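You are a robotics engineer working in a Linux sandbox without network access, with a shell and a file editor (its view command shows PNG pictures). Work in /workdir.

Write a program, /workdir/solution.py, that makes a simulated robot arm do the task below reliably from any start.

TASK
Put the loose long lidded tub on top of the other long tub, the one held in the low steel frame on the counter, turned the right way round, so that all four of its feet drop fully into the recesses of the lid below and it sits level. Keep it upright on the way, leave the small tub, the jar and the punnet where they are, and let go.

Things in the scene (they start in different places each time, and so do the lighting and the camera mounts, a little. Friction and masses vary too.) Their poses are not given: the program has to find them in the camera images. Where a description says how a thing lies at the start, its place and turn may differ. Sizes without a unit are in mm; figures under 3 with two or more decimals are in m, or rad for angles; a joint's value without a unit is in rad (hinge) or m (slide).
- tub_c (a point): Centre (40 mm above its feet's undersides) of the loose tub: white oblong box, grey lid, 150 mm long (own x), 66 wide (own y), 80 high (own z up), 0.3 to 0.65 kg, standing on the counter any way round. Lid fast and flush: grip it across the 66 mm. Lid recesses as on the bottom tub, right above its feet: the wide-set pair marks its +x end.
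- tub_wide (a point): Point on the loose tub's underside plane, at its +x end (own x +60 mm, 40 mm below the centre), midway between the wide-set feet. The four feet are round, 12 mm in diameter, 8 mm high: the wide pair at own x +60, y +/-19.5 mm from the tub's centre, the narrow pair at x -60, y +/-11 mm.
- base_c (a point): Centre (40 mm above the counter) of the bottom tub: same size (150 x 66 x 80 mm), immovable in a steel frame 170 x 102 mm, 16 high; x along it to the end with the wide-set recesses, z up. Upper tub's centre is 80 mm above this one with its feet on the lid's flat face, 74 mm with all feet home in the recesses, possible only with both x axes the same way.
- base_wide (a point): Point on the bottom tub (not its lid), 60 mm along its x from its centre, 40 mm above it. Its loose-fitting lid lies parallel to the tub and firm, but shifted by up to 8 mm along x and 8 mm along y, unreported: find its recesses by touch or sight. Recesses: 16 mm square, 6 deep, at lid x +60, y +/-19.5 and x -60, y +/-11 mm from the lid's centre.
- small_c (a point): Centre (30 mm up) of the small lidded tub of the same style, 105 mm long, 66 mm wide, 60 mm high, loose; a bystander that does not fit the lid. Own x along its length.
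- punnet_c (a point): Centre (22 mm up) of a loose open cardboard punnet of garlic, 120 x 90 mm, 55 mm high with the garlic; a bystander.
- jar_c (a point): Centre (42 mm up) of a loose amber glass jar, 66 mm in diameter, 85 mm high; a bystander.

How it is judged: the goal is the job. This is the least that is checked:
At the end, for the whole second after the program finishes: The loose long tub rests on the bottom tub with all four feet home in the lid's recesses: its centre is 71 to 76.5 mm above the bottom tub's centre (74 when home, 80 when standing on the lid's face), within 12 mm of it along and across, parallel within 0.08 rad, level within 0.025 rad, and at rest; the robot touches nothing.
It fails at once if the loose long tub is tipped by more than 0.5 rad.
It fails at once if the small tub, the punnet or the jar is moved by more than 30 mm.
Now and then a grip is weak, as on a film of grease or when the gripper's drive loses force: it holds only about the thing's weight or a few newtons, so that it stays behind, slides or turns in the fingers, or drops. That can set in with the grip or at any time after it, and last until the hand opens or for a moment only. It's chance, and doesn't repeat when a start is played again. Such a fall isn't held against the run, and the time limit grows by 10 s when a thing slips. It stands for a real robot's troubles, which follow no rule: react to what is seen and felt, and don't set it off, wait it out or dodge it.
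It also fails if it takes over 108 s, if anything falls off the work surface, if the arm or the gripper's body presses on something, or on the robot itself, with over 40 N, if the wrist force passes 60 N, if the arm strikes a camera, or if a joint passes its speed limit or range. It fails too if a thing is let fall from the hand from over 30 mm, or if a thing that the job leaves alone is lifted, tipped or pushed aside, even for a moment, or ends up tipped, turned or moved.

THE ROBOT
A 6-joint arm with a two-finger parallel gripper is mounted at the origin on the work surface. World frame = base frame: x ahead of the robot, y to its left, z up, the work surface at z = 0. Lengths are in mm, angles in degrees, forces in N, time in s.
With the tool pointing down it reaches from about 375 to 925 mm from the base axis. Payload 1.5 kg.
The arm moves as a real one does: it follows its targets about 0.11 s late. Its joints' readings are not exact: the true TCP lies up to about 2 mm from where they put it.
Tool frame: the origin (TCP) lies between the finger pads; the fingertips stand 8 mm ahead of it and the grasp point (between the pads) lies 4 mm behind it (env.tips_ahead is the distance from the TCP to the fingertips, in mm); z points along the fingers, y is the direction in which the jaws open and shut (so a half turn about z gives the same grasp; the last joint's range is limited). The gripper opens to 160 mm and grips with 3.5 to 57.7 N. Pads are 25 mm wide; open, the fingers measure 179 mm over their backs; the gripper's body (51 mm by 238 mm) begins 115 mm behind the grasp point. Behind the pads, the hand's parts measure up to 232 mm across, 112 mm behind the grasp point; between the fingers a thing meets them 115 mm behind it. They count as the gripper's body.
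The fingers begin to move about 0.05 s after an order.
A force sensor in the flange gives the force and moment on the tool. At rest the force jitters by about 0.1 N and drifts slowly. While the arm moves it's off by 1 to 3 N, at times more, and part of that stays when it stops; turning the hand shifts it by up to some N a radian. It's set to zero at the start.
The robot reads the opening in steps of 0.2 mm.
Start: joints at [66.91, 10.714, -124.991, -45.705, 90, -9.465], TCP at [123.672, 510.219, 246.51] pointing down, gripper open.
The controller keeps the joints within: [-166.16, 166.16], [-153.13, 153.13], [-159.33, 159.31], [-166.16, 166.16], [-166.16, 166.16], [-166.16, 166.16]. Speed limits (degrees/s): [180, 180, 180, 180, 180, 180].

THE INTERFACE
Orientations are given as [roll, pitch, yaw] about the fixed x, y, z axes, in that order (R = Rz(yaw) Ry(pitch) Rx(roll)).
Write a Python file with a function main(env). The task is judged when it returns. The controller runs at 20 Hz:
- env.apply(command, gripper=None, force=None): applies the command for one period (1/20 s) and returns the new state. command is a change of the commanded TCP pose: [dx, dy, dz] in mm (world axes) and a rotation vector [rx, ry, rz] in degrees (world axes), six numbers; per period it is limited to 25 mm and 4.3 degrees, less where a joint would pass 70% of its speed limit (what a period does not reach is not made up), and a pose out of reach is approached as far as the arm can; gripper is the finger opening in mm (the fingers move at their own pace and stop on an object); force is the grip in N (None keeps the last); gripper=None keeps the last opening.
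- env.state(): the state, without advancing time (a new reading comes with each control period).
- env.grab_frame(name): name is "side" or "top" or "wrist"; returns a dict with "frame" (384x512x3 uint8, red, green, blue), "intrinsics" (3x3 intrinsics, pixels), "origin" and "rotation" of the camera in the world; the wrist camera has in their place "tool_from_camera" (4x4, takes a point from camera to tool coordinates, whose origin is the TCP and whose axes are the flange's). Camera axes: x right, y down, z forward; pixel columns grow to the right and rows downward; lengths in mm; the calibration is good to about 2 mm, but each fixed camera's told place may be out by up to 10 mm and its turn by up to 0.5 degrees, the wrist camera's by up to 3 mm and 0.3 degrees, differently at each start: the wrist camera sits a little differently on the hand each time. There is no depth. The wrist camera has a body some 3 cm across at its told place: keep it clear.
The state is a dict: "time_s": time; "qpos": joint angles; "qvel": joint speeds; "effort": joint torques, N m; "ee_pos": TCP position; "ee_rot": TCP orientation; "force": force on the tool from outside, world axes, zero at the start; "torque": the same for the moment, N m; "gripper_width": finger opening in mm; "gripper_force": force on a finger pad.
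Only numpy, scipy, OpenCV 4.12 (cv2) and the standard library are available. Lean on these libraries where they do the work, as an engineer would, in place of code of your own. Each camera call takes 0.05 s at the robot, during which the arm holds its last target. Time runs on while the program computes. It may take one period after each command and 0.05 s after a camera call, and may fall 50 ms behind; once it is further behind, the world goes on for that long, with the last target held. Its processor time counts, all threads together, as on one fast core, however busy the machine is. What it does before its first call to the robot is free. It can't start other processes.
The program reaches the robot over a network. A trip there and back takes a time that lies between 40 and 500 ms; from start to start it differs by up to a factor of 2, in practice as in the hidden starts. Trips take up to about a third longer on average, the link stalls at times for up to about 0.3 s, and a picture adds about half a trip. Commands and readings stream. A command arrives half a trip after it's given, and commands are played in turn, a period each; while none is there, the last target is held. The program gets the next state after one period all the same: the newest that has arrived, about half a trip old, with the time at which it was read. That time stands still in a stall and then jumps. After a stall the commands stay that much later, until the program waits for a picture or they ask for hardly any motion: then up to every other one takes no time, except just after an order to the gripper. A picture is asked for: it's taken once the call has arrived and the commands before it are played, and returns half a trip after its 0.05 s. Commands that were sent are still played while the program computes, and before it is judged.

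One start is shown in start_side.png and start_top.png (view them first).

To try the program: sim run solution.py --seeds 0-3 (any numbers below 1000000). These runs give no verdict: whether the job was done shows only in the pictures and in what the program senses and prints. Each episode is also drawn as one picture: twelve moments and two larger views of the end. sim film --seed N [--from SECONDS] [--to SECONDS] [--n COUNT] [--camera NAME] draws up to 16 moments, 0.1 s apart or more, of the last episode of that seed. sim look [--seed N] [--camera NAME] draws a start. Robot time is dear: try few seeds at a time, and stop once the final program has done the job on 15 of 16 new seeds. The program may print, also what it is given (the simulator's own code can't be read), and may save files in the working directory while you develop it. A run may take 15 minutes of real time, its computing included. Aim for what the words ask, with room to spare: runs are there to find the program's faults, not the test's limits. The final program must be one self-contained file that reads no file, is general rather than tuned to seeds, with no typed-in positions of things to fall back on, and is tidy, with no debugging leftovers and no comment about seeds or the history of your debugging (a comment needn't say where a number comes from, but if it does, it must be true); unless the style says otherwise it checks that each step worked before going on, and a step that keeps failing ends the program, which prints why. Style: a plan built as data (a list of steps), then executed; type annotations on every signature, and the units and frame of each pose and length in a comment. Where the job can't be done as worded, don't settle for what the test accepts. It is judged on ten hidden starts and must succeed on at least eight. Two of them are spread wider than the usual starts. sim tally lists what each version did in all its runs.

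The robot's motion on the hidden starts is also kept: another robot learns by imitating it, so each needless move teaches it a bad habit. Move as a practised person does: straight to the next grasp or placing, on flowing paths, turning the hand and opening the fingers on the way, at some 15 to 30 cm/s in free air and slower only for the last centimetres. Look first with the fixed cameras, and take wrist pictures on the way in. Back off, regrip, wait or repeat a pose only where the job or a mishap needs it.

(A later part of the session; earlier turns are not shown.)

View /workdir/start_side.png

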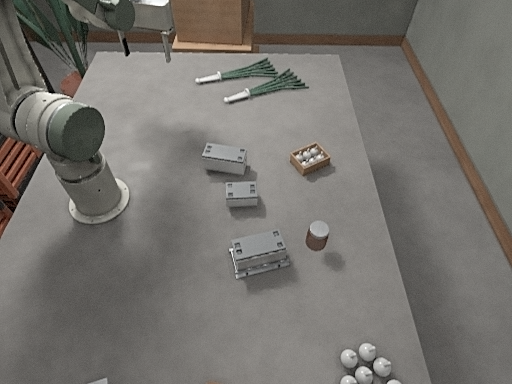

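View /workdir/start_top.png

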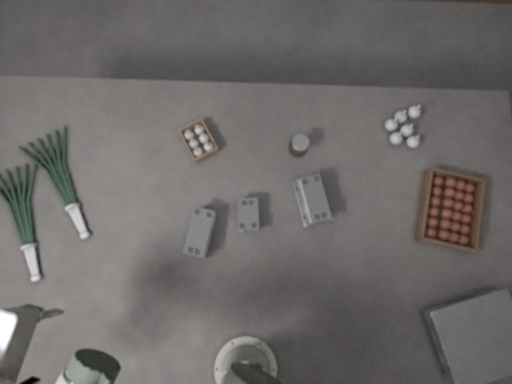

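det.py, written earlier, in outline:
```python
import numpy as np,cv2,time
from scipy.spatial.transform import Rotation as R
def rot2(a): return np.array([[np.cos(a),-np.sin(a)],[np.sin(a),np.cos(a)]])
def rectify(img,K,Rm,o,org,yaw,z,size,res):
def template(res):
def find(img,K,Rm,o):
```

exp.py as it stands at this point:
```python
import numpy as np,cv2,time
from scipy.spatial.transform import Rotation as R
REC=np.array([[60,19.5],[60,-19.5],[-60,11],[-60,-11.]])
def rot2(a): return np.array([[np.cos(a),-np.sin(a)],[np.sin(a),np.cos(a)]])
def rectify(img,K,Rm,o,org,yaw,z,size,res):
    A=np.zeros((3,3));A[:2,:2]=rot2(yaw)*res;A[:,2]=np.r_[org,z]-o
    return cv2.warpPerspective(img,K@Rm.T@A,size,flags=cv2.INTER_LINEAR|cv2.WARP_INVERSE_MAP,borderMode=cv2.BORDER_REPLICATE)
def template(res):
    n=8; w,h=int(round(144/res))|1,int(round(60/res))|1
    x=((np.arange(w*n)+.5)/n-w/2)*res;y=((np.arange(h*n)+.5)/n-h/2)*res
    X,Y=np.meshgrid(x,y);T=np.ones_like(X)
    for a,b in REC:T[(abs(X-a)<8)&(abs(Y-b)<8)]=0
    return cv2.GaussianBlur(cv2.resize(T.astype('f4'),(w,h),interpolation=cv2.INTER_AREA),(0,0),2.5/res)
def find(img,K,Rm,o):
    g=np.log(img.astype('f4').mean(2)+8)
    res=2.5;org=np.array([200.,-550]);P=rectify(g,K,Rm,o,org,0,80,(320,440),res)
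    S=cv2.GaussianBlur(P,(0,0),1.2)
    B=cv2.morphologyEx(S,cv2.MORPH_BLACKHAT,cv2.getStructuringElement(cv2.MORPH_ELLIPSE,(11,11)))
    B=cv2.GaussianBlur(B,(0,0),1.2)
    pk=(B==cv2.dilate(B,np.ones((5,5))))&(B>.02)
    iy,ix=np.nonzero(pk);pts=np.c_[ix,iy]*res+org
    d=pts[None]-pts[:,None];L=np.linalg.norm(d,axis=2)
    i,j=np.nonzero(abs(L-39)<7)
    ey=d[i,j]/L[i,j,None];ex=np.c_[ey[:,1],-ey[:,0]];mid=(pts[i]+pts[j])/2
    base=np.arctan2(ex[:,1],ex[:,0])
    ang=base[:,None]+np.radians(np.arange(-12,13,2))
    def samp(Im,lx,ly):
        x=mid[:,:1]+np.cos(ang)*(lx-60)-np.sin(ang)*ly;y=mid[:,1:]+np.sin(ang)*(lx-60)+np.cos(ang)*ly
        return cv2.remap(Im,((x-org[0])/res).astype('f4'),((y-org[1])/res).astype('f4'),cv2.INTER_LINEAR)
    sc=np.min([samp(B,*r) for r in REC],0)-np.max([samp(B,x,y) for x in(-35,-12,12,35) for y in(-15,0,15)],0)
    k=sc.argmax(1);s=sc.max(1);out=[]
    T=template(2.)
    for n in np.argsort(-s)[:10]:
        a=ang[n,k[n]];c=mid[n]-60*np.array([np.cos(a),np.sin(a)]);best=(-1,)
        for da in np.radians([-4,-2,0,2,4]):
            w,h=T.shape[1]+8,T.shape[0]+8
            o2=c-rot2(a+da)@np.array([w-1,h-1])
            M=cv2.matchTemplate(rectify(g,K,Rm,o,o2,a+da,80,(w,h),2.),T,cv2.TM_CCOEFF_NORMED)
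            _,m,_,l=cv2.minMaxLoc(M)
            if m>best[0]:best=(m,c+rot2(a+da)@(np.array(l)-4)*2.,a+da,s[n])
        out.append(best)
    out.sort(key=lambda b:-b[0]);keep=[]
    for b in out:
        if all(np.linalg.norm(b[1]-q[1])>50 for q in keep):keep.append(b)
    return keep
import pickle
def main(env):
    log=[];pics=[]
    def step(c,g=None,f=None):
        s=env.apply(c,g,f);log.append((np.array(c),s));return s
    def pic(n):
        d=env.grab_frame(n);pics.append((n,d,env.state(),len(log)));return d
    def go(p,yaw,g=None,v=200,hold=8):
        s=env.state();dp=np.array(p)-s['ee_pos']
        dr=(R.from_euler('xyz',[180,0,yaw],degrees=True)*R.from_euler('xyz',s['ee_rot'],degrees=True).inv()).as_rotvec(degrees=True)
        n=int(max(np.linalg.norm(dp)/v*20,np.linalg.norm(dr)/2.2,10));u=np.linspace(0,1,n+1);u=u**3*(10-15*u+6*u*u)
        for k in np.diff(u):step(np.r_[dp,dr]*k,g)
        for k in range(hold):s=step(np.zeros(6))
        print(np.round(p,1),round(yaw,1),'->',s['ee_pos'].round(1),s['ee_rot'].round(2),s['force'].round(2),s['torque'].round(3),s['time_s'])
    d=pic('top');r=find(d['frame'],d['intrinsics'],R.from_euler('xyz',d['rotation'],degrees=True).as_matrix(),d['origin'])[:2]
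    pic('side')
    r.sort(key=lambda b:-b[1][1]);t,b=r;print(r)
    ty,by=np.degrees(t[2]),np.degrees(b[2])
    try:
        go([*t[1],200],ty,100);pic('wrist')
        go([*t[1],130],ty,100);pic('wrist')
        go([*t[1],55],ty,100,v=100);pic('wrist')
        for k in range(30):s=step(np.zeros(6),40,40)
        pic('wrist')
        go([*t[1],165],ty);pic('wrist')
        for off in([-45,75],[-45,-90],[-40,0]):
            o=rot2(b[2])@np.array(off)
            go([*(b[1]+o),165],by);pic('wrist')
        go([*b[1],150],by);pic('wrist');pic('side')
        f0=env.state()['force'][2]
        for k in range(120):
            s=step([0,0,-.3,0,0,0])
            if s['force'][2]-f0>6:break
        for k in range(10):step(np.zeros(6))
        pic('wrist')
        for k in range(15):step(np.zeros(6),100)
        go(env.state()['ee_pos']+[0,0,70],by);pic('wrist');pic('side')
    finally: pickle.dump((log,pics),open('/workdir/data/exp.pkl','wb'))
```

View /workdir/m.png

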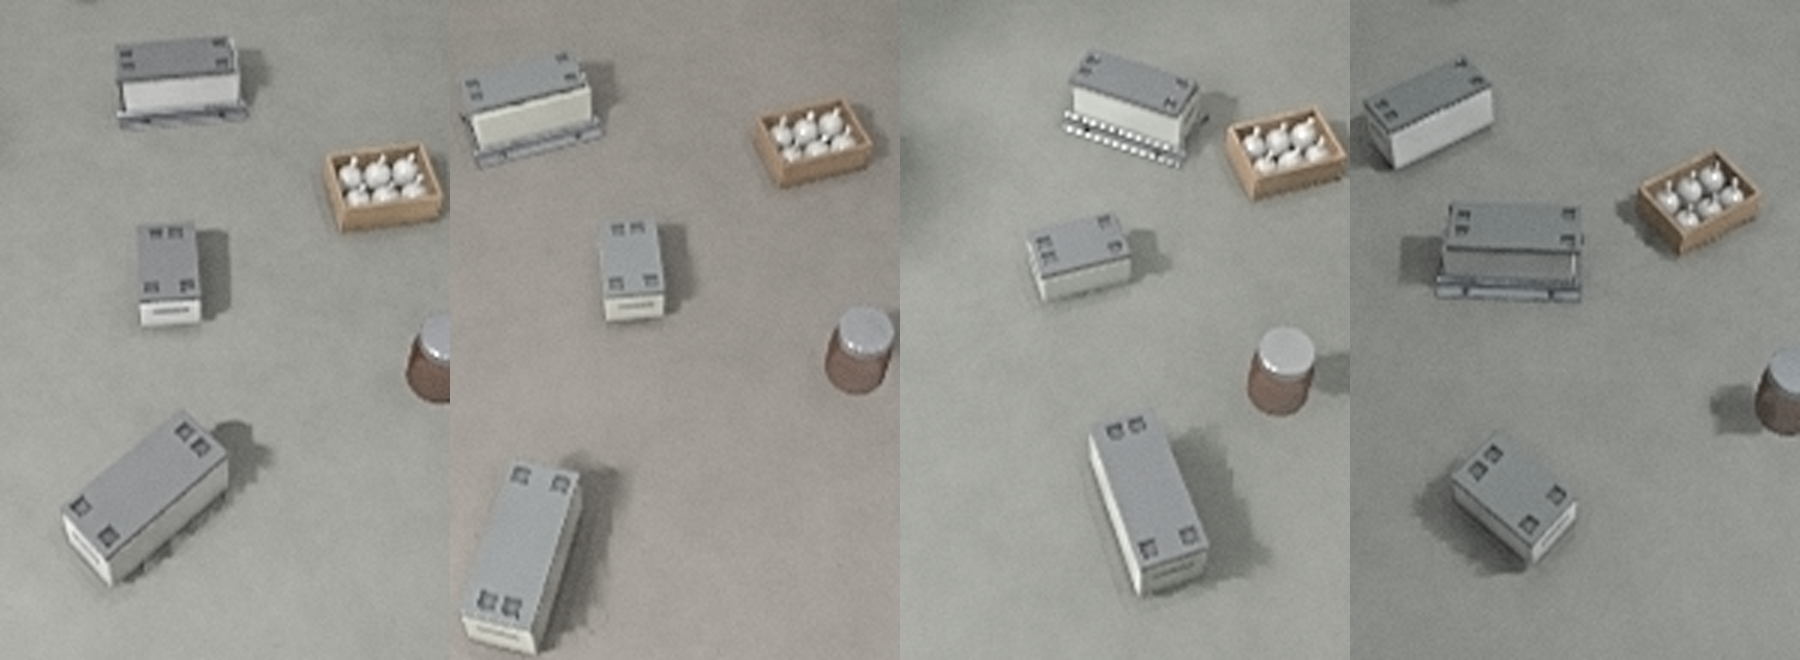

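```bash
cd /workdir; cat > fr2.py <<'E'
from det import *
import pickle,os
def proj(P,K,Rm,o):
    q=(P-o)@Rm@K.T;return q[:,:2]/q[:,2:]
def box(b,hx,hy,z0,z1):
    c=np.array([[i*hx,j*hy] for i in(-1,1) for j in(-1,1)])@rot2(b[2]).T+b[1]
    return np.r_[np.c_[c,[z0]*4],np.c_[c,[z1]*4]]
def feats(img,cam,b,both):
    f=np.log(img.astype('f4')+8);g=f.mean(2)
    m=np.zeros(g.shape,'u1')
    def fill(P,v):cv2.fillConvexPoly(m,cv2.convexHull(np.round(proj(P,*cam)).astype('i4')),v)
    fill(box(b,125,90,0,0),2);fill(box(b,98,64,0,16),0)
    fill(box(b,85,51,0,16),1)
    for q in both:fill(box(q,78,36,6,80),0)
    E=np.abs(cv2.GaussianBlur(g,(0,0),.7)-cv2.GaussianBlur(g,(0,0),1.2))
    C=cv2.GaussianBlur(f[...,0]-(f[...,1]+f[...,2])/2,(0,0),.8)
    return [np.log(E[m==1].mean()),np.log(np.median(E[m==1])),30*(np.median(C[m==1])-np.median(C[m==2]))]
np.set_printoptions(precision=2,suppress=True,linewidth=200)
A=[];rows=[];gaps=[]
for s in range(120):
    out=[];ref=None
    for c in CAM:
        img=cv2.imread(f'bank/{c}_{s}.png');r=find(img,*CAM[c])
        if ref is None:
            if r[1][0]<.78 or (len(r)>2 and r[2][0]>.7):print('weak',s,[round(q[0],2) for q in r[:3]])
            r=sorted(r[:2],key=lambda b:b[1][1]);ref=r;timg=img
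        else: r=[min(r,key=lambda q:np.linalg.norm(q[1]-b[1])+100*abs(np.sin((q[2]-b[2])/2))) for b in ref]
        o=np.array([feats(img,CAM[c],b,r) for b in r]);out+=list(o[0]-o[1])
    out=np.array(out);k=int(out.sum()<0);out*=1-2*k;A.append(out)
    if out.min()<0.1 or abs(ref[k][2])>.6:print(s,out,round(np.degrees(ref[k][2])),round(np.degrees(ref[1-k][2])))
    b=ref[1-k]
    P=rectify(timg,*CAM['top'],b[1]-rot2(b[2])@[88,88],b[2],80,(176,176),1)
    for sg in(-1,1):cv2.rectangle(P,(76,88+sg*43),(100,88+sg*53),(0,0,255))
    rows.append(P)
A=np.array(A);print(A.mean(0),A.std(0),A.min(0),np.sort(A.sum(1))[:8])
cv2.imwrite('m.png',np.vstack([np.hstack(rows[i:i+10]) for i in range(40,120,10)]))
E
python3 fr2.py
```

View /workdir/m.png

```text
3 [0.49 0.04 0.8  1.24 1.25 1.32] 2 -10
11 [0.09 0.48 0.54 1.56 1.54 0.46] -27 -75
20 [ 0.49  0.73  0.47 -0.12  0.18  0.65] 0 -143
weak 32 [0.93, 0.71, 0.45]
weak 46 [0.94, 0.57, 0.54]
46 [ 0.18  0.64  0.02  0.76  0.83 -0.04] 42 -35
weak 58 [0.93, 0.7, 0.64]
59 [ 0.48  0.3   0.87  0.21 -0.03  0.62] -9 -167
weak 74 [0.96, 0.71, 0.64]
86 [-0.27 -0.36  0.39  1.34  1.44  1.11] -8 -43
96 [-0.06  0.47  0.49  1.19  2.21  1.26] -2 135
weak 100 [0.95, 0.77, 0.65]
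101 [0.05 0.07 0.23 0.99 0.86 1.08] 4 -51
weak 103 [0.89, 0.66, 0.56]
weak 106 [0.91, 0.78, 0.52]
108 [-0.38 -0.23  0.51  1.73  1.78  1.29] -11 -127
114 [-0.1   0.57  0.46  1.18  1.73  1.2 ] 10 35
[0.81 1.12 0.77 1.34 1.46 0.94] [0.43 0.49 0.31 0.41 0.46 0.42] [-0.38 -0.36  0.02 -0.12 -0.03 -0.04] [2.39 2.4  2.45 3.27 3.59 3.67 4.22 4.26]
```

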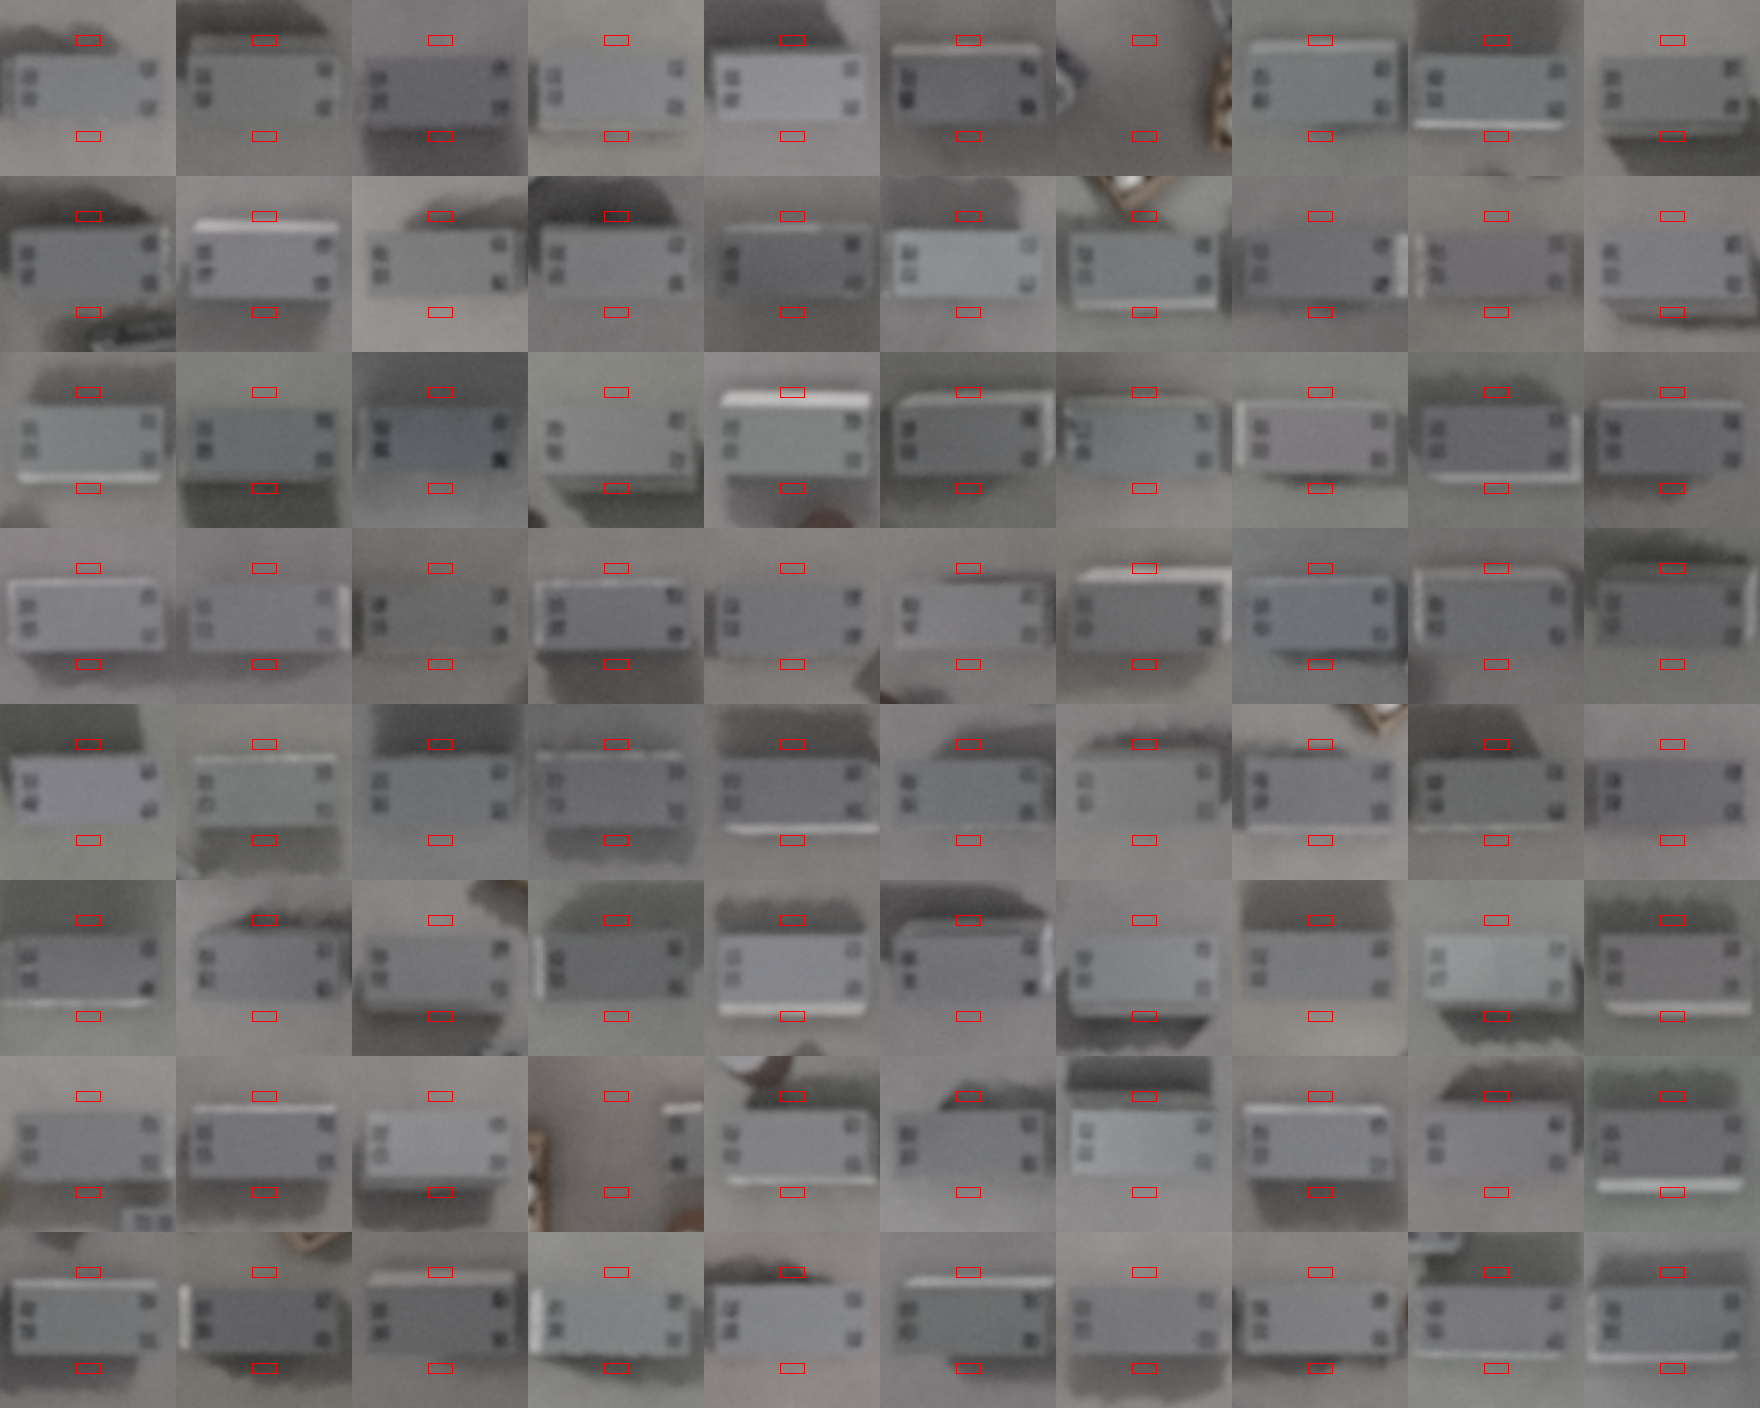

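```bash
cd /workdir; cat > solution.py <<'E'
"""Stack the loose long tub on the framed one, with its feet in the lid's recesses.

The fixed cameras find both lids by their recesses. One wrist picture on the way to the
grasp refines the loose tub. A second, on the way to the placing, shows the held tub and
the bottom lid together, so most of the camera's mounting error cancels.

Lengths are in mm, angles in degrees, forces in N and times in s. Frames:
  world  the robot's base: x ahead, y left, z up, the counter at z = 0
  tool   origin at the TCP, z along the fingers, y along the jaws' travel
  lid    origin in the middle of a lid's face, x towards the wide-set recesses, z up
A "pose" is [x, y, z, yaw, pitch], turned by Rz(yaw) Ry(pitch). In a hand pose, pitch 0
means fingers down. The "hand" frame is the frame of that pose: the tool frame turned half
round its x axis, so that z points up.
"""
from __future__ import annotations

from collections import Counter
from dataclasses import dataclass, field
from typing import Any, Callable, Iterable, Sequence

import cv2
import numpy as np
from scipy.optimize import least_squares
from scipy.spatial.transform import Rotation

Array = np.ndarray
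X, Y, Z, YAW, PITCH = range(5)

# The tubs (mm, lid frame).
LID_HALF = (75.0, 33.0)
TUB_HEIGHT = 80.0
RECESSES = np.array([[60.0, 19.5], [60.0, -19.5], [-60.0, 11.0], [-60.0, -11.0]])
RECESS_HALF = 8.0
STACK_PITCH = 74.0                 # from lid face to lid face with the feet home
FRAME_HALF = (85.0, 51.0)
FRAME_HEIGHT = 16.0

# The robot.
PERIOD = 0.05                      # s
START_POSE = (123.672, 510.219, 246.51, 76.375, 0.0)  # commanded hand pose, world
REACH = (375.0, 925.0)             # mm from the base axis
ARM_OFFSET = 86.3                  # mm from the first joint's plane to the TCP
LAST_JOINT_LIMIT = 156.0           # degrees, with 10 to spare
TOOL_FROM_HAND = np.diag([1.0, -1.0, -1.0, 1.0])
WRIST_LAST_ROW = 368               # px; the hand's body fills the picture below

# The motion.
SPEED, ACCELERATION = 280.0, 650.0           # mm/s, mm/s^2
TURN_SPEED, TURN_ACCELERATION = 75.0, 220.0  # degrees/s, degrees/s^2
SEAT_SPEED = 9.0                   # mm/s for the last millimetres
OPENING = 83.0                     # mm; narrow, as neighbours may stand close
GRIP_FORCE = 45.0                  # N
GRASP_DEPTH = 28.0                 # mm, TCP below the lid's face
LOOK_HEIGHT = 60.0                 # mm, TCP above a lid's face for a wrist picture
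CARRY_HEIGHT = 118.0               # mm, feet above the counter; the jar is 85 high
# Places of the bottom lid (mm, hand frame x and y) where the held tub does not hide it.
LOOK_OFFSETS = ((48.0, 84.0), (48.0, -104.0))
PRESS_LIMIT = 5.0                  # N on the lid, beyond the tub's weight


class StepFailed(Exception):
    """A step's check failed; `resume` names the step to go on from."""

    def __init__(self, why: str, resume: str) -> None:
        super().__init__(why)
        self.resume = resume


# ---------------------------------------------------------------- geometry

def wrap(angle: float) -> float:
    """The same angle (degrees) within +/-180."""
    return (angle + 180.0) % 360.0 - 180.0


def to_matrix(pose: Sequence[float]) -> Array:
    """The 4x4 transform (mm) of a pose."""
    yaw, pitch = np.radians(pose[YAW]), np.radians(pose[PITCH])
    cy, sy, cp, sp = np.cos(yaw), np.sin(yaw), np.cos(pitch), np.sin(pitch)
    return np.array([[cy * cp, -sy, cy * sp, pose[X]], [sy * cp, cy, sy * sp, pose[Y]],
                     [-sp, 0.0, cp, pose[Z]], [0.0, 0.0, 0.0, 1.0]])


def to_pose(matrix: Array, near_yaw: float = 0.0) -> Array:
    """The pose of a 4x4 transform (mm), its yaw within half a turn of `near_yaw`."""
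    yaw, pitch, _ = Rotation.from_matrix(matrix[:3, :3]).as_euler("ZYX", degrees=True)
    return np.r_[matrix[:3, 3], near_yaw + wrap(yaw - near_yaw), pitch]


def rigid(position: Array, angles: Array) -> Array:
    """The 4x4 transform of a position (mm) and [roll, pitch, yaw] (degrees)."""
    matrix = np.eye(4)
    matrix[:3, :3] = Rotation.from_euler("xyz", angles, degrees=True).as_matrix()
    matrix[:3, 3] = position
    return matrix


def transform(matrix: Array, points: Array) -> Array:
    """Points (mm, 3 in the last axis) taken through a 4x4 transform."""
    return points @ matrix[:3, :3].T + matrix[:3, 3]


def shifted(pose: Array, x: float = 0.0, y: float = 0.0, z: float = 0.0,
            yaw: float = 0.0) -> Array:
    """The pose moved (mm) along its own axes, then turned (degrees)."""
    return np.r_[transform(to_matrix(pose), np.array([x, y, z])), pose[YAW] + yaw, pose[PITCH]]


def gap(a: Array, b: Array) -> float:
    """The horizontal distance (mm) between two poses."""
    return float(np.linalg.norm(a[:2] - b[:2]))


# ---------------------------------------------------------------- vision

@dataclass
class View:
    """A picture, with the camera's place in the frame that poses are measured in."""
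    colour: Array      # logarithm of red, green, blue: shadows become mere offsets
    grey: Array
    intrinsics: Array  # px
    camera: Array      # 4x4, camera to world or to hand, mm

    @staticmethod
    def of(picture: dict[str, Any], camera: Array) -> View:
        colour = np.log(picture["frame"].astype(np.float32) + 8.0)
        return View(colour, cv2.transform(colour, np.full((1, 3), 1 / 3)),
                    np.asarray(picture["intrinsics"]), camera)

    def projection(self, pose: Array) -> Array:
        """The 3x4 matrix from the pose's own frame (mm) to pixels."""
        return self.intrinsics @ (np.linalg.inv(self.camera) @ to_matrix(pose))[:3]

    def project(self, pose: Array, points: Array) -> Array:
        """The pixels of points (mm) given in the pose's own frame."""
        rays = transform(self.projection(pose), points)
        return rays[..., :2] / rays[..., 2:]

    def rectify(self, pose: Array, columns: int, rows: int, cell: float) -> Array:
        """The pose's own xy plane seen from above, centred on it, `cell` mm to a pixel."""
        plane = np.array([[cell, 0, -cell * (columns - 1) / 2], [0, cell, -cell * (rows - 1) / 2],
                          [0, 0, 0], [0, 0, 1]])
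        return cv2.warpPerspective(self.grey, self.projection(pose) @ plane, (columns, rows),
                                   flags=cv2.INTER_LINEAR | cv2.WARP_INVERSE_MAP,
                                   borderMode=cv2.BORDER_REPLICATE)


def sample(image: Array, pixels: Array) -> Array:
    """Grey values at an n x m x 2 array of [column, row] places (px)."""
    return cv2.remap(image, pixels.astype(np.float32), None, cv2.INTER_LINEAR,
                     borderMode=cv2.BORDER_REPLICATE)


CELL = 2.0  # mm to a pixel of the lid template


def draw_lid() -> Array:
    """A lid's face, less its margin, as a light picture with dark recesses."""
    fine = 4
    x, y = np.meshgrid(*[((np.arange(n * fine) + 0.5) / fine - n / 2) * CELL for n in (73, 31)])
    face = np.ones(x.shape, np.float32)
    for cx, cy in RECESSES:
        face[(abs(x - cx) < RECESS_HALF) & (abs(y - cy) < RECESS_HALF)] = 0.0
    return cv2.GaussianBlur(cv2.resize(face, (73, 31), interpolation=cv2.INTER_AREA), (0, 0), 1.1)


LID_TEMPLATE = draw_lid()
WHOLE_LID, WIDE_END, NARROW_END = slice(0, 73), slice(58, 73), slice(0, 15)  # its columns


def match_lid(view: View, guesses: Iterable[Array], reach: float,
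              parts: Sequence[slice] = (WHOLE_LID,)) -> tuple[float, Array]:
    """The best correlation, and its lid pose, within `reach` mm of any guessed pose."""
    margin = round(reach / CELL)
    rows, columns = LID_TEMPLATE.shape
    found = []
    for guess in guesses:
        patch = view.rectify(guess, columns + 2 * margin, rows + 2 * margin, CELL)
        scores = sum(cv2.matchTemplate(patch[:, part.start:part.stop + 2 * margin],
                                       LID_TEMPLATE[:, part], cv2.TM_CCOEFF_NORMED)
                     for part in parts) / len(parts)
        _, score, _, (column, row) = cv2.minMaxLoc(scores)
        found.append((score, shifted(guess, (column - margin) * CELL, (row - margin) * CELL)))
    return max(found, key=lambda match: match[0])


def turned(pose: Array, span: float, step: float = 2.0) -> list[Array]:
    """The pose at yaws up to `span` degrees to either side."""
    return [shifted(pose, yaw=turn) for turn in np.arange(-span, span + step / 2, step)]


def find_lids(view: View, height: float, count: int = 8) -> list[tuple[float, Array]]:
    """Likely lids (correlation, world pose) within reach at a height (mm), best first."""
    cell, columns, rows = 2.5, 320, 520
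    middle = np.array([np.mean(REACH) - 50.0, 0.0, height, 0.0, 0.0])
    plan = cv2.GaussianBlur(view.rectify(middle, columns, rows, cell), (0, 0), 1.2)
    disc = cv2.getStructuringElement(cv2.MORPH_ELLIPSE, (11, 11))
    pits = cv2.GaussianBlur(cv2.morphologyEx(plan, cv2.MORPH_BLACKHAT, disc), (0, 0), 1.2)
    spots = np.argwhere((pits == cv2.dilate(pits, np.ones((5, 5)))) & (pits > 0.02))
    spots = spots[np.argsort(-pits[tuple(spots.T)])[:600]] @ np.array([1j, 1.0])  # x + iy, px

    # Any two dark spots the right way apart may be the wide-set pair.
    across = spots[None] - spots[:, None]
    first, second = np.nonzero(abs(abs(across) * cell - 2 * RECESSES[0, 1]) < 7.0)
    if not len(first):
        return []
    yaws = np.angle(across[first, second] / 1j)[:, None] + np.radians(np.arange(-12, 13, 2))
    axes = np.exp(1j * yaws) / cell
    centres = (spots[first] + spots[second])[:, None] / 2 - RECESSES[0, 0] * axes

    def darkness(x: float, y: float) -> Array:
        """How dark a pit lies at a lid point (mm) under each supposed pose."""
        places = centres + complex(x, y) * axes
        return sample(pits, np.dstack([places.real, places.imag]))

    fit = (np.min([darkness(x, y) for x, y in RECESSES], axis=0)
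           - np.max([darkness(x, y) for x in (-35, -12, 12, 35) for y in (-15, 0, 15)], axis=0))
    matches = []
    for pair in np.argsort(-fit.max(axis=1))[:count]:
        best = pair, fit[pair].argmax()
        centre = (centres[best] - complex(columns - 1, rows - 1) / 2) * cell
        guess = shifted(middle, centre.real, centre.imag, yaw=np.degrees(yaws[best]))
        matches.append(match_lid(view, turned(guess, 4.0), 8.0))
    return distinct(matches)


def distinct(matches: Sequence[tuple]) -> list[tuple]:
    """The matches (score, pose, ...), best first, without those that overlap a better one."""
    kept: list[tuple] = []
    for match in sorted(matches, key=lambda match: -match[0]):
        if all(gap(match[1], other[1]) > 55.0 for other in kept):
            kept.append(match)
    return kept


def find_long_tubs(views: Sequence[View]) -> list[tuple[float, Array, list[Array]]]:
    """Lids that the views agree on: mean correlation, world pose, and the pose in each view."""
    agreed = []
    for view in views:
        for _, guess in find_lids(view, TUB_HEIGHT)[:3]:
            scores, poses = zip(*[match_lid(other, turned(guess, 6.0), 44.0) for other in views])
            pose = np.average(poses, axis=0, weights=np.maximum(np.array(scores) - 0.6, 0.01))
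            agreed.append((float(np.mean(scores)), pose, list(poses)))
    return distinct(agreed)


def frame_evidence(view: View, lid: Array, all_lids: Sequence[Array]) -> float:
    """How much the counter round a tub shows the steel frame's fine edges and blue cast."""
    zones = np.zeros(view.grey.shape, np.uint8)
    counter, frame = 1, 2

    def paint(pose: Array, half: Sequence[float], low: float, high: float, zone: int) -> None:
        """Mark the outline of a box round a tub; sizes in mm, heights above the counter."""
        corners = np.array([[i * half[0], j * half[1], z - TUB_HEIGHT]
                            for i in (-1, 1) for j in (-1, 1) for z in (low, high)])
        outline = cv2.convexHull(np.round(view.project(pose, corners)).astype(np.int32))
        cv2.fillConvexPoly(zones, outline, zone)

    paint(lid, np.add(FRAME_HALF, 40.0), 0.0, 0.0, counter)
    paint(lid, np.add(FRAME_HALF, 13.0), 0.0, FRAME_HEIGHT, 0)
    paint(lid, FRAME_HALF, 0.0, FRAME_HEIGHT, frame)
    for other in all_lids:
        paint(other, np.add(LID_HALF, 3.0), 6.0, TUB_HEIGHT, 0)
    if not (np.any(zones == frame) and np.any(zones == counter)):
        return float("nan")
    edges = abs(cv2.GaussianBlur(view.grey, (0, 0), 0.7)
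                - cv2.GaussianBlur(view.grey, (0, 0), 1.2))[zones == frame] + 1e-5
    blue = cv2.GaussianBlur(cv2.transform(view.colour, np.array([[-0.5, -0.5, 1.0]])), (0, 0), 0.8)
    cast = np.median(blue[zones == frame]) - np.median(blue[zones == counter])
    return float(np.log(edges.mean() * np.median(edges)) + 45.0 * cast)


def lid_edges(with_sides: bool) -> tuple[Array, Array, Array]:
    """Points (mm, lid frame) on the lid's edges, normals off its face, and which are rims."""
    rows = []
    for centre in RECESSES:
        for nx, ny in ((1, 0), (-1, 0), (0, 1), (0, -1)):
            for along in np.linspace(-5.5, 5.5, 6):
                point = centre - RECESS_HALF * np.array([nx, ny]) + along * np.array([ny, nx])
                rows.append([*point, 0, nx, ny, 0, 1])
    if with_sides:
        rows += [[x, side * LID_HALF[1], 0, 0, side, 0, 0]
                 for side in (-1, 1) for x in np.linspace(-70, 70, 36)]
    table = np.array(rows, float)
    return table[:, :3], table[:, 3:6], table[:, 6] > 0


def fit_lid(view: View, guess: Array, free: Sequence[int],
            with_sides: bool = False) -> tuple[float, Array]:
    """Fit the `free` parts of a lid's pose to the edges in a wrist picture.

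    Returns the share of the edge points in view that agree, and the pose.
    """
    points, normals, is_rim = lid_edges(with_sides)
    smooth = cv2.GaussianBlur(view.grey, (0, 0), 0.6)
    pose, share = guess.copy(), 0.0
    for reach in (5.0, 3.0, 2.0, 1.5):  # px to either side of an edge
        pixels = view.project(pose, points)
        along = view.project(pose, points + np.cross([0, 0, 1], normals)) - pixels
        across = along[:, ::-1] * [-1, 1] / np.linalg.norm(along, axis=1, keepdims=True)
        steps = np.arange(-reach, reach + 0.05, 0.1)
        line = pixels[:, None] + steps[None, :, None] * across[:, None]
        drop = (sample(smooth, line - 0.7 * across[:, None])
                - sample(smooth, line + 0.7 * across[:, None]))
        drop = np.where(is_rim[:, None], drop, abs(drop))
        peak = drop.argmax(axis=1)
        in_view = np.all((pixels > 4) & (pixels < [smooth.shape[1] - 5, WRIST_LAST_ROW]), axis=1)
        used = in_view & (drop.max(axis=1) > 0.025) & (peak > 0) & (peak < len(steps) - 1)
        if used.sum() < 20:
            return 0.0, guess
        edge = line[np.arange(len(peak)), peak][used]

        def misfit(values: Array) -> Array:
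            """The distances (px) between the model's edges and those found."""
            trial = pose.copy()
            trial[list(free)] = values
            return np.sum((view.project(trial, points[used]) - edge) * across[used], axis=1)

        result = least_squares(misfit, pose[list(free)], loss="cauchy", f_scale=reach / 4,
                               x_scale=1.0, max_nfev=8)
        pose[list(free)] = result.x
        share = float(np.sum(abs(result.fun) < 0.8) / in_view.sum())
    return share, pose


def measure_standing(view: View, guess: Array, reach: float, span: float) -> Array | None:
    """The world pose of a level lid within `reach` mm and `span` degrees of a guess."""
    score, pose = match_lid(view, turned(guess, span, 1.5), reach, (WIDE_END, NARROW_END))
    share, pose = fit_lid(view, pose, (X, Y, Z, YAW))
    return pose if score > 0.5 and share > 0.5 else None


def measure_held(view: View, expected: Array) -> Array | None:
    """The held lid's pose in the hand frame, allowing for its having slid or turned."""
    near_end = WIDE_END if abs(wrap(expected[YAW])) < 90.0 else NARROW_END
    everything = (X, Y, Z, YAW, PITCH)
    share, pose = fit_lid(view, match_lid(view, [expected], 8.0, [near_end])[1], everything, True)
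    if share < 0.7:
        fits = [(share, pose)]
        for pitch in (0.0, -7.0, 7.0, -15.0, 15.0):
            guesses = [expected + [0, 0, slide, 0, pitch] for slide in np.arange(-48, 25, 4)]
            fits.append(fit_lid(view, match_lid(view, guesses, 20.0, [near_end])[1],
                                everything, True))
        share, pose = max(fits, key=lambda fit: fit[0])
    return pose if share > 0.45 else None


# ---------------------------------------------------------------- motion

def ramped(distance: float, speed: float, acceleration: float) -> Array:
    """Progress (0 to 1) after each period of a move with sinusoidal speed ramps."""
    distance = max(distance, 1e-6)
    ramp = min(np.pi * speed / (2 * acceleration), np.sqrt(np.pi * distance / (2 * acceleration)))
    duration = max(distance / speed, ramp) + ramp
    count = int(np.ceil(duration / PERIOD))
    times = (np.arange(count) + 0.5) * duration / count
    rate = np.sin(np.pi / 2 * np.minimum(np.minimum(times, duration - times) / ramp, 1.0)) ** 2
    return np.cumsum(rate) / rate.sum()


def stroke(start: Array, goal: Array) -> Array:
    """Hand poses (world), one a period, on a line that bows out where it nears the base."""
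    change = goal - start
    progress = max(ramped(np.linalg.norm(change[:3]), SPEED, ACCELERATION),
                   ramped(np.linalg.norm(change[3:]), TURN_SPEED, TURN_ACCELERATION), key=len)
    path = start + progress[:, None] * change
    middle = (start + goal)[:2] / 2
    bow = 4 * progress[:, None] * (1 - progress[:, None]) * middle / np.linalg.norm(middle)
    nearest = min(REACH[0] + 35.0, np.linalg.norm(start[:2]), np.linalg.norm(goal[:2])) - 1.0
    for size in np.arange(0.0, 300.0, 5.0):  # mm
        if np.linalg.norm(path[:, :2] + size * bow, axis=1).min() >= nearest:
            break
    path[:, :2] += size * bow
    return path


def blend(start: Array, first: Array, second: Array, overlap: int) -> Array:
    """One path from two in a row, the second begun `overlap` periods before the first ends."""
    overlap = min(overlap, len(first), len(second))
    moves = np.zeros((len(first) + len(second) - overlap, 5))
    moves[:len(first)] += np.diff(first, axis=0, prepend=[start])
    moves[-len(second):] += np.diff(second, axis=0, prepend=first[-1:])
    return start + np.cumsum(moves, axis=0)


def last_joint(pose: Array) -> float:
    """The last joint's angle (degrees) at a hand pose (world) with the fingers down."""
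    bearing = np.arctan2(pose[Y], pose[X]) - np.arcsin(ARM_OFFSET / np.linalg.norm(pose[:2]))
    return float(np.degrees(bearing) - pose[YAW])


class Arm:
    """The robot, with the record of its commanded hand pose."""

    def __init__(self, env: Any) -> None:
        self.env = env
        self.target = np.array(START_POSE)  # commanded hand pose, world
        self.state = env.state()

    def step(self, pose: Array, opening: float | None = None) -> None:
        """Command a hand pose (world) and an opening (mm) for one period."""
        turn = Rotation.from_matrix(to_matrix(pose)[:3, :3] @ to_matrix(self.target)[:3, :3].T)
        command = np.r_[pose[:3] - self.target[:3], turn.as_rotvec(degrees=True)]
        self.state = self.env.apply(command, opening, GRIP_FORCE)
        self.target = pose.copy()

    def follow(self, path: Array, opening: float | None = None,
               stop: Callable[[], bool] | None = None) -> bool:
        """Run along hand poses (world); brake and return False once `stop` says so."""
        for index, pose in enumerate(path):
            self.step(pose, opening)
            if stop is not None and stop():
                moves = np.diff(path[index:index + 6], axis=0)
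                for move, share in zip(moves, (0.85, 0.65, 0.45, 0.25, 0.1)):
                    self.step(self.target + share * move)
                return False
        return True

    def move(self, goal: Array, opening: float | None = None) -> None:
        """Go to a hand pose (world), setting the opening (mm) on the way."""
        self.follow(stroke(self.target, goal), opening)

    def hold(self, seconds: float, opening: float | None = None,
             until: Callable[[], bool] | None = None) -> bool:
        """Stand still, at most `seconds` long; True if `until` ended the wait."""
        for _ in range(round(seconds / PERIOD)):
            self.step(self.target, opening)
            if until is not None and until():
                return True
        return False

    def hand(self) -> Array:
        """The measured 4x4 transform (mm) from hand to world."""
        return rigid(self.state["ee_pos"], self.state["ee_rot"]) @ TOOL_FROM_HAND

    def width(self) -> float:
        """The measured opening, mm."""
        return float(self.state["gripper_width"])

    def lift_force(self) -> float:
        """The upward force (N) on the tool."""
        return float(self.state["force"][Z])

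    def fixed_view(self, name: str) -> View:
        """A fixed camera's picture, in the world frame."""
        picture = self.env.grab_frame(name)
        self.state = self.env.state()
        return View.of(picture, rigid(picture["origin"], picture["rotation"]))

    def wrist_views(self, settle: float) -> tuple[View, View]:
        """One wrist picture after `settle` seconds, in the world and in the hand frame."""
        self.hold(settle)
        picture = self.env.grab_frame("wrist")
        self.state = self.env.state()
        in_hand = View.of(picture, TOOL_FROM_HAND @ np.asarray(picture["tool_from_camera"]))
        in_world = View(in_hand.colour, in_hand.grey, in_hand.intrinsics,
                        self.hand() @ in_hand.camera)
        return in_world, in_hand


# ---------------------------------------------------------------- the steps

@dataclass
class Job:
    """What is known of the scene. Poses are of lids, in the world, unless noted."""
    arm: Arm
    tub: Array = field(default_factory=lambda: np.zeros(5))
    base: Array = field(default_factory=lambda: np.zeros(5))
    held: Array = field(default_factory=lambda: np.zeros(5))  # loose tub's lid, hand frame
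    base_refined: bool = False  # the fixed cameras' error has been taken out of `base`
    free_force: float = 0.0     # N upward on the tool with the tub hanging in it
    weight: float = 0.0         # N

    def dropped(self) -> bool:
        """Whether the fingers have closed on nothing."""
        return self.arm.width() < 2 * LID_HALF[1] - 6.0

    def pressing(self) -> bool:
        """Whether the hand presses the held tub down on something."""
        return self.arm.lift_force() - self.free_force > self.weight + PRESS_LIMIT

    def hand_for(self, lid: Array, near_yaw: float) -> Array:
        """The hand pose (world) that puts the held lid at a pose (world)."""
        return to_pose(to_matrix(lid) @ np.linalg.inv(to_matrix(self.held)), near_yaw)

    def height_over_home(self) -> float:
        """How far (mm) the held tub is above its place with the feet home."""
        lid = self.arm.hand() @ to_matrix(self.held)
        return float(lid[Z, 3] - self.base[Z] - STACK_PITCH)


def choose_yaws(job: Job, grasp_yaws: Iterable[float]) -> tuple[float, float]:
    """The hand's yaws (world) for grasping and placing that need the least turning."""
    def strain(lid: Array, yaw: float) -> float:
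        """Degrees beyond the last joint's range when the hand is at or beside a lid."""
        hand = np.r_[lid[:3], yaw, 0.0]
        places = [hand] + [shifted(hand, -x, -y) for x, y in LOOK_OFFSETS if lid is job.base]
        return max(0.0, max(abs(last_joint(place)) for place in places) - LAST_JOINT_LIMIT)

    turn = wrap(job.base[YAW] - job.tub[YAW])
    pairs = [(yaw, yaw + turn + extra) for yaw in grasp_yaws for extra in (-360.0, 0.0, 360.0)]
    return min(pairs, key=lambda pair: (strain(job.tub, pair[0]) + strain(job.base, pair[1]),
                                        abs(pair[0] - job.arm.target[YAW])
                                        + 2 * abs(pair[1] - pair[0])))


def survey(job: Job) -> None:
    """Find the two long tubs with the fixed cameras and tell which one is in the frame."""
    views = [job.arm.fixed_view(name) for name in ("top", "side")]
    tubs = find_long_tubs(views)[:2]
    if len(tubs) < 2 or tubs[1][0] < 0.6:
        raise StepFailed("the fixed cameras do not show two long tubs", "survey")
    evidence = np.array([[frame_evidence(view, tub[2][index], [other[2][index] for other in tubs])
                          for index, view in enumerate(views)] for tub in tubs])
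    framed = int(np.nansum(evidence[1] - evidence[0]) > 0)
    job.base, job.tub = tubs[framed][1], tubs[1 - framed][1]


def approach(job: Job) -> None:
    """Go over the loose tub, turning and narrowing the hand, and measure the tub from there."""
    arm = job.arm
    yaw, _ = choose_yaws(job, wrap(job.tub[YAW]) + 180.0 * np.arange(-2, 3))
    over = np.r_[job.tub[:2], job.tub[Z] + LOOK_HEIGHT, yaw, 0.0]
    if gap(arm.target, over) > 20.0 and arm.target[Z] > 2 * TUB_HEIGHT > over[Z] \
            and gap(job.tub, job.base) < 0.0:
        pass
    arm.move(over, OPENING)
    tub = measure_standing(arm.wrist_views(0.15)[0], job.tub, 30.0, 6.0)
    if tub is None:
        raise StepFailed("the wrist camera does not show the loose tub", "search")
    if not job.base_refined:
        job.base[:2] += tub[:2] - job.tub[:2]
        job.base_refined = True
    job.tub = tub


def grasp(job: Job) -> None:
    """Lower the fingers round the middle of the tub and close them."""
    arm = job.arm
    yaw = arm.target[YAW] + wrap(2 * (job.tub[YAW] - arm.target[YAW])) / 2
    goal = np.r_[job.tub[:2], job.tub[Z] - GRASP_DEPTH, yaw, 0.0]
    lined_up = np.r_[goal[:2], arm.target[Z], goal[3:]]
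    align = stroke(arm.target, lined_up)
    empty = arm.lift_force()
    if not arm.follow(blend(arm.target, align, stroke(lined_up, goal), 9),
                      stop=lambda: arm.lift_force() - empty > 15.0):
        arm.move(lined_up)
        raise StepFailed("the fingers met something on the way down", "approach")
    arm.hold(0.15)
    gripped = arm.hold(2.0, 40.0, until=lambda: job.dropped() or (
        arm.width() < 2 * LID_HALF[1] + 3.0 and arm.state["gripper_force"] > GRIP_FORCE / 2))
    if not gripped or job.dropped():
        why = f"no firm grip: {arm.width():.0f} mm, {arm.state['gripper_force']:.0f} N"
        open_fingers(arm)
        if arm.width() > OPENING - 8.0 and not gripped:
            raise StepFailed(why, "grasp")
        raise StepFailed(why, "search")
    job.free_force = empty
    job.held = np.array([0.0, 0.0, GRASP_DEPTH, wrap(job.tub[YAW] - yaw), 0.0])


def open_fingers(arm: Arm) -> bool:
    """Open the fingers; True once they are seen to have left the tub."""
    return arm.hold(2.0, OPENING, until=lambda: arm.width() > 2 * LID_HALF[1] + 5.0)


def carry(job: Job) -> None:
    """Lift the tub clear and take it beside the bottom tub, turning it on the way."""
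    arm = job.arm
    _, yaw = choose_yaws(job, [arm.target[YAW]])
    if gap(arm.target, job.base) < 40.0:
        yaw = arm.target[YAW] + wrap(job.base[YAW] - job.held[YAW] - arm.target[YAW])
    over = np.r_[job.base[:2], CARRY_HEIGHT + TUB_HEIGHT - job.held[Z], yaw, 0.0]
    beside = [shifted(over, -x, -y) for x, y in LOOK_OFFSETS]
    goal = min(beside, key=lambda pose: gap(pose, arm.target)
               + 10.0 * max(0.0, REACH[0] - np.linalg.norm(pose[:2])))
    lifted = np.r_[arm.target[:2], goal[Z], arm.target[3:]]
    path = blend(arm.target, stroke(arm.target, lifted), stroke(lifted, goal), 8)
    if not arm.follow(path, stop=job.dropped):
        raise StepFailed("the tub slipped out of the fingers", "search")


def sight(job: Job) -> None:
    """Measure the held tub and the bottom lid in one wrist picture."""
    arm = job.arm
    in_world, in_hand = arm.wrist_views(0.3)
    if job.dropped():
        raise StepFailed("the tub slipped out of the fingers", "search")
    held = measure_held(in_hand, job.held)
    base = measure_standing(in_world, job.base, 24.0, 6.0)
    if held is None or base is None:
        raise StepFailed(f"the wrist camera does not show the "
                         f"{'held tub' if held is None else 'bottom lid'}", "sight")
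    job.held, job.base = held, base
    job.weight = float(np.clip(job.free_force - arm.lift_force(), 3.0, 6.5))


def seat(job: Job) -> None:
    """Swing the tub over the recesses and lower it into them, feeling for the lid."""
    arm = job.arm
    job.free_force = arm.lift_force()
    home = job.hand_for(shifted(job.base, z=STACK_PITCH), arm.target[YAW])
    above = np.r_[home[:2], max(arm.target[Z], home[Z] + 20.0), home[3:]]
    hover = home + [0, 0, 12.0, 0, 0]
    bottom = home - [0, 0, 1.0, 0, 0]
    path = blend(arm.target, stroke(arm.target, above), stroke(above, hover), 10)
    creep = np.linspace(hover, bottom, round((hover - bottom)[Z] / SEAT_SPEED / PERIOD) + 1)[1:]
    if arm.follow(blend(arm.target, path, creep, 3), stop=lambda: job.dropped() or job.pressing()):
        arm.hold(1.0, until=lambda: job.pressing() or job.height_over_home() < 1.0)
    if job.dropped():
        raise StepFailed("the tub slipped out of the fingers", "search")
    if job.height_over_home() > 3.0:
        raise StepFailed(f"the tub stopped {job.height_over_home():.1f} mm short of home", "carry")


def release(job: Job) -> None:
    """Let go, rise clear, and check that the tub sits home."""
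    arm = job.arm
    if not open_fingers(arm):
        raise StepFailed("the fingers did not open", "release")
    home = shifted(job.base, z=STACK_PITCH)
    arm.move(np.r_[arm.target[:2], home[Z] + LOOK_HEIGHT / 2, arm.target[YAW], 0.0])
    tub = measure_standing(arm.wrist_views(0.2)[0], home, 30.0, 9.0)
    if tub is None:
        raise StepFailed("the tub is not level on the bottom tub", "search")
    job.tub = tub
    if abs(tub[Z] - home[Z]) > 2.5 or gap(tub, home) > 4.5 or abs(wrap(tub[YAW] - home[YAW])) > 3:
        raise StepFailed("the tub's feet are not home", "grasp")


def search(job: Job) -> None:
    raise StepFailed("todo", "search")


@dataclass(frozen=True)
class Step:
    """One step of the plan, and the step that follows its success (None ends the job)."""
    name: str
    run: Callable[[Job], None]
    then: str | None
    tries: int = 4


PLAN = [
    Step("survey", survey, then="approach"),
    Step("approach", approach, then="grasp"),
    Step("grasp", grasp, then="carry"),
    Step("carry", carry, then="sight"),
    Step("sight", sight, then="seat"),
    Step("seat", seat, then="release"),
    Step("release", release, then=None),
    Step("search", search, then="approach"),
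]


def main(env: Any) -> None:
    """Execute the plan; a step that keeps failing ends the program."""
    cv2.setNumThreads(1)
    job = Job(Arm(env))
    steps = {step.name: step for step in PLAN}
    failures: Counter[str] = Counter()
    name: str | None = PLAN[0].name
    while name is not None:
        step = steps[name]
        try:
            step.run(job)
            name = step.then
        except StepFailed as failure:
            failures[step.name] += 1
            print(f"{job.arm.state['time_s']:.1f} s, {step.name}: {failure}")
            if failures[step.name] >= step.tries:
                print(f"Giving up: {step.name} failed {step.tries} times.")
                return
            name = failure.resume
    print("The tub is seated.")
E
cat > t1.py <<'E'
import solution as S, numpy as np, cv2, pickle, time
from det import CAM
cv2.setNumThreads(1)
np.set_printoptions(precision=2,suppress=True,linewidth=200)
log,p=pickle.load(open('data/exp.pkl','rb'))
tub=np.array([541,-66,80,-47,0.]);base=np.array([541,-275,80,-28,0.])
for i,(n,d,s,_) in enumerate(p):
    if n!='wrist':continue
    h=S.View.of(d,S.TOOL_FROM_HAND@d['tool_from_camera']);w=S.View.of(d,S.rigid(s['ee_pos'],s['ee_rot'])@S.TOOL_FROM_HAND@h.camera)
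    t=time.process_time()
    def st(g):
        sc,po=S.match_lid(w,S.turned(g,6,1.5),30,(S.WIDE_END,S.NARROW_END));return round(sc,2),S.fit_lid(w,po,(0,1,2,3))
    if i in(2,3):print(i,'tub',st(tub))
    if i in(7,8):print(i,'base',st(base))
    if i==13:print(i,'top',st(base+[0,0,80,0,0]))
    if 5<=i<=12:
        e=np.array([0,0,26,0,0.]);print(i,'held',S.fit_lid(h,S.match_lid(h,[e],8,[S.WIDE_END])[1],range(5),True))
    print('  cpu',round(time.process_time()-t,3))
res=[]
for s in range(120):
    V=[]
    for c,(K,Rm,o) in CAM.items():
        M=np.eye(4);M[:3,:3]=Rm;M[:3,3]=o
        V.append(S.View.of({'frame':cv2.imread(f'bank/{c}_{s}.png')[...,::-1],'intrinsics':K},M))
    t=time.process_time()
    T=S.find_long_tubs(V);tubs=T[:2]
    ev=np.array([[S.frame_evidence(v,tb[2][i],[o[2][i] for o in tubs]) for i,v in enumerate(V)] for tb in tubs])
    d=ev[1]-ev[0];k=int(d.sum()>0)
    res.append([T[1][0],T[2][0] if len(T)>2 else 0,abs(d.sum()),abs(S.wrap(tubs[k][1][3])),time.process_time()-t])
    if res[-1][0]<.75 or res[-1][1]>.65 or res[-1][2]<2.5 or res[-1][3]>35:print(s,np.array(res[-1]),d)
print(np.min(res,0),np.max(res,0))
E
python3 t1.py
```

```text
2 tub (0.7, (0.875, array([535.75, -65.14,  80.26, -47.14,   0.  ])))
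  cpu 0.012
3 tub (0.75, (0.9270833333333334, array([535.05, -65.58,  80.29, -47.09,   0.  ])))
  cpu 0.011
  cpu 0.0
5 held (0.8240740740740741, array([-4.85, -0.48, 26.89,  0.14,  0.48]))
  cpu 0.011
6 held (0.8888888888888888, array([-4.65, -0.5 , 26.61,  0.18,  0.14]))
  cpu 0.011
7 base (0.64, (0.8229166666666666, array([ 536.32, -276.43,   79.96,  -27.59,    0.  ])))
7 held (0.9259259259259259, array([-4.63, -0.55, 26.76,  0.22, -0.19]))
  cpu 0.02
8 base (0.74, (0.8854166666666666, array([ 535.92, -276.92,   80.51,  -27.5 ,    0.  ])))
8 held (0.8425925925925926, array([-4.66, -0.51, 26.76,  0.22,  0.06]))
  cpu 0.022
9 held (0.9074074074074074, array([-4.64, -0.54, 26.67,  0.22, -0.13]))
  cpu 0.01
10 held (0.8981481481481481, array([-4.62, -0.57, 26.64,  0.22, -0.15]))
  cpu 0.01
12 held (0.8796296296296297, array([-4.5 , -0.51, 26.82,  0.18,  0.66]))
  cpu 0.01
13 top (0.74, (0.875, array([ 540.82, -275.28,  161.61,  -27.94,    0.  ])))
  cpu 0.01
7 [ 0.89  0.67  5.35 16.46  0.09] [-2.15 -3.21]
12 [ 0.85  0.66  6.84 17.57  0.09] [3.04 3.8 ]
18 [ 0.59  0.58  1.67 46.43  0.09] [-0.22  1.89]
26 [ 0.89  0.66  6.43 12.73  0.09] [3.15 3.29]
36 [0.66 0.6  3.7  8.28 0.09] [-2.96 -0.74]
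39 [ 0.68  0.48  7.72 11.15  0.09] [-4.7  -3.02]
42 [0.69 0.68 8.56 8.96 0.09] [3.14 5.42]
46 [0.61 0.52 9.14 4.02 0.09] [4.08 5.06]
59 [0.91 0.52 1.74 9.59 0.09] [1.28 0.47]
82 [ 0.6   0.55  6.49 28.53  0.09] [2.27 4.22]
93 [0.64 0.6  3.74 6.42 0.09] [-0.73  4.47]
95 [0.88 0.69 5.47 9.49 0.09] [-1.21 -4.26]
98 [ 0.82  0.71  7.45 14.04  0.09] [-2.33 -5.12]
99 [ 0.9   0.66 10.66 25.02  0.09] [-4.39 -6.27]
103 [ 0.62  0.46  6.03 19.8   0.09] [-4.4  -1.64]
110 [0.89 0.67 6.51 0.   0.09] [3.5  3.01]
[0.59 0.39 1.67 0.   0.08] [ 0.92  0.71 12.17 46.43  0.09]
```

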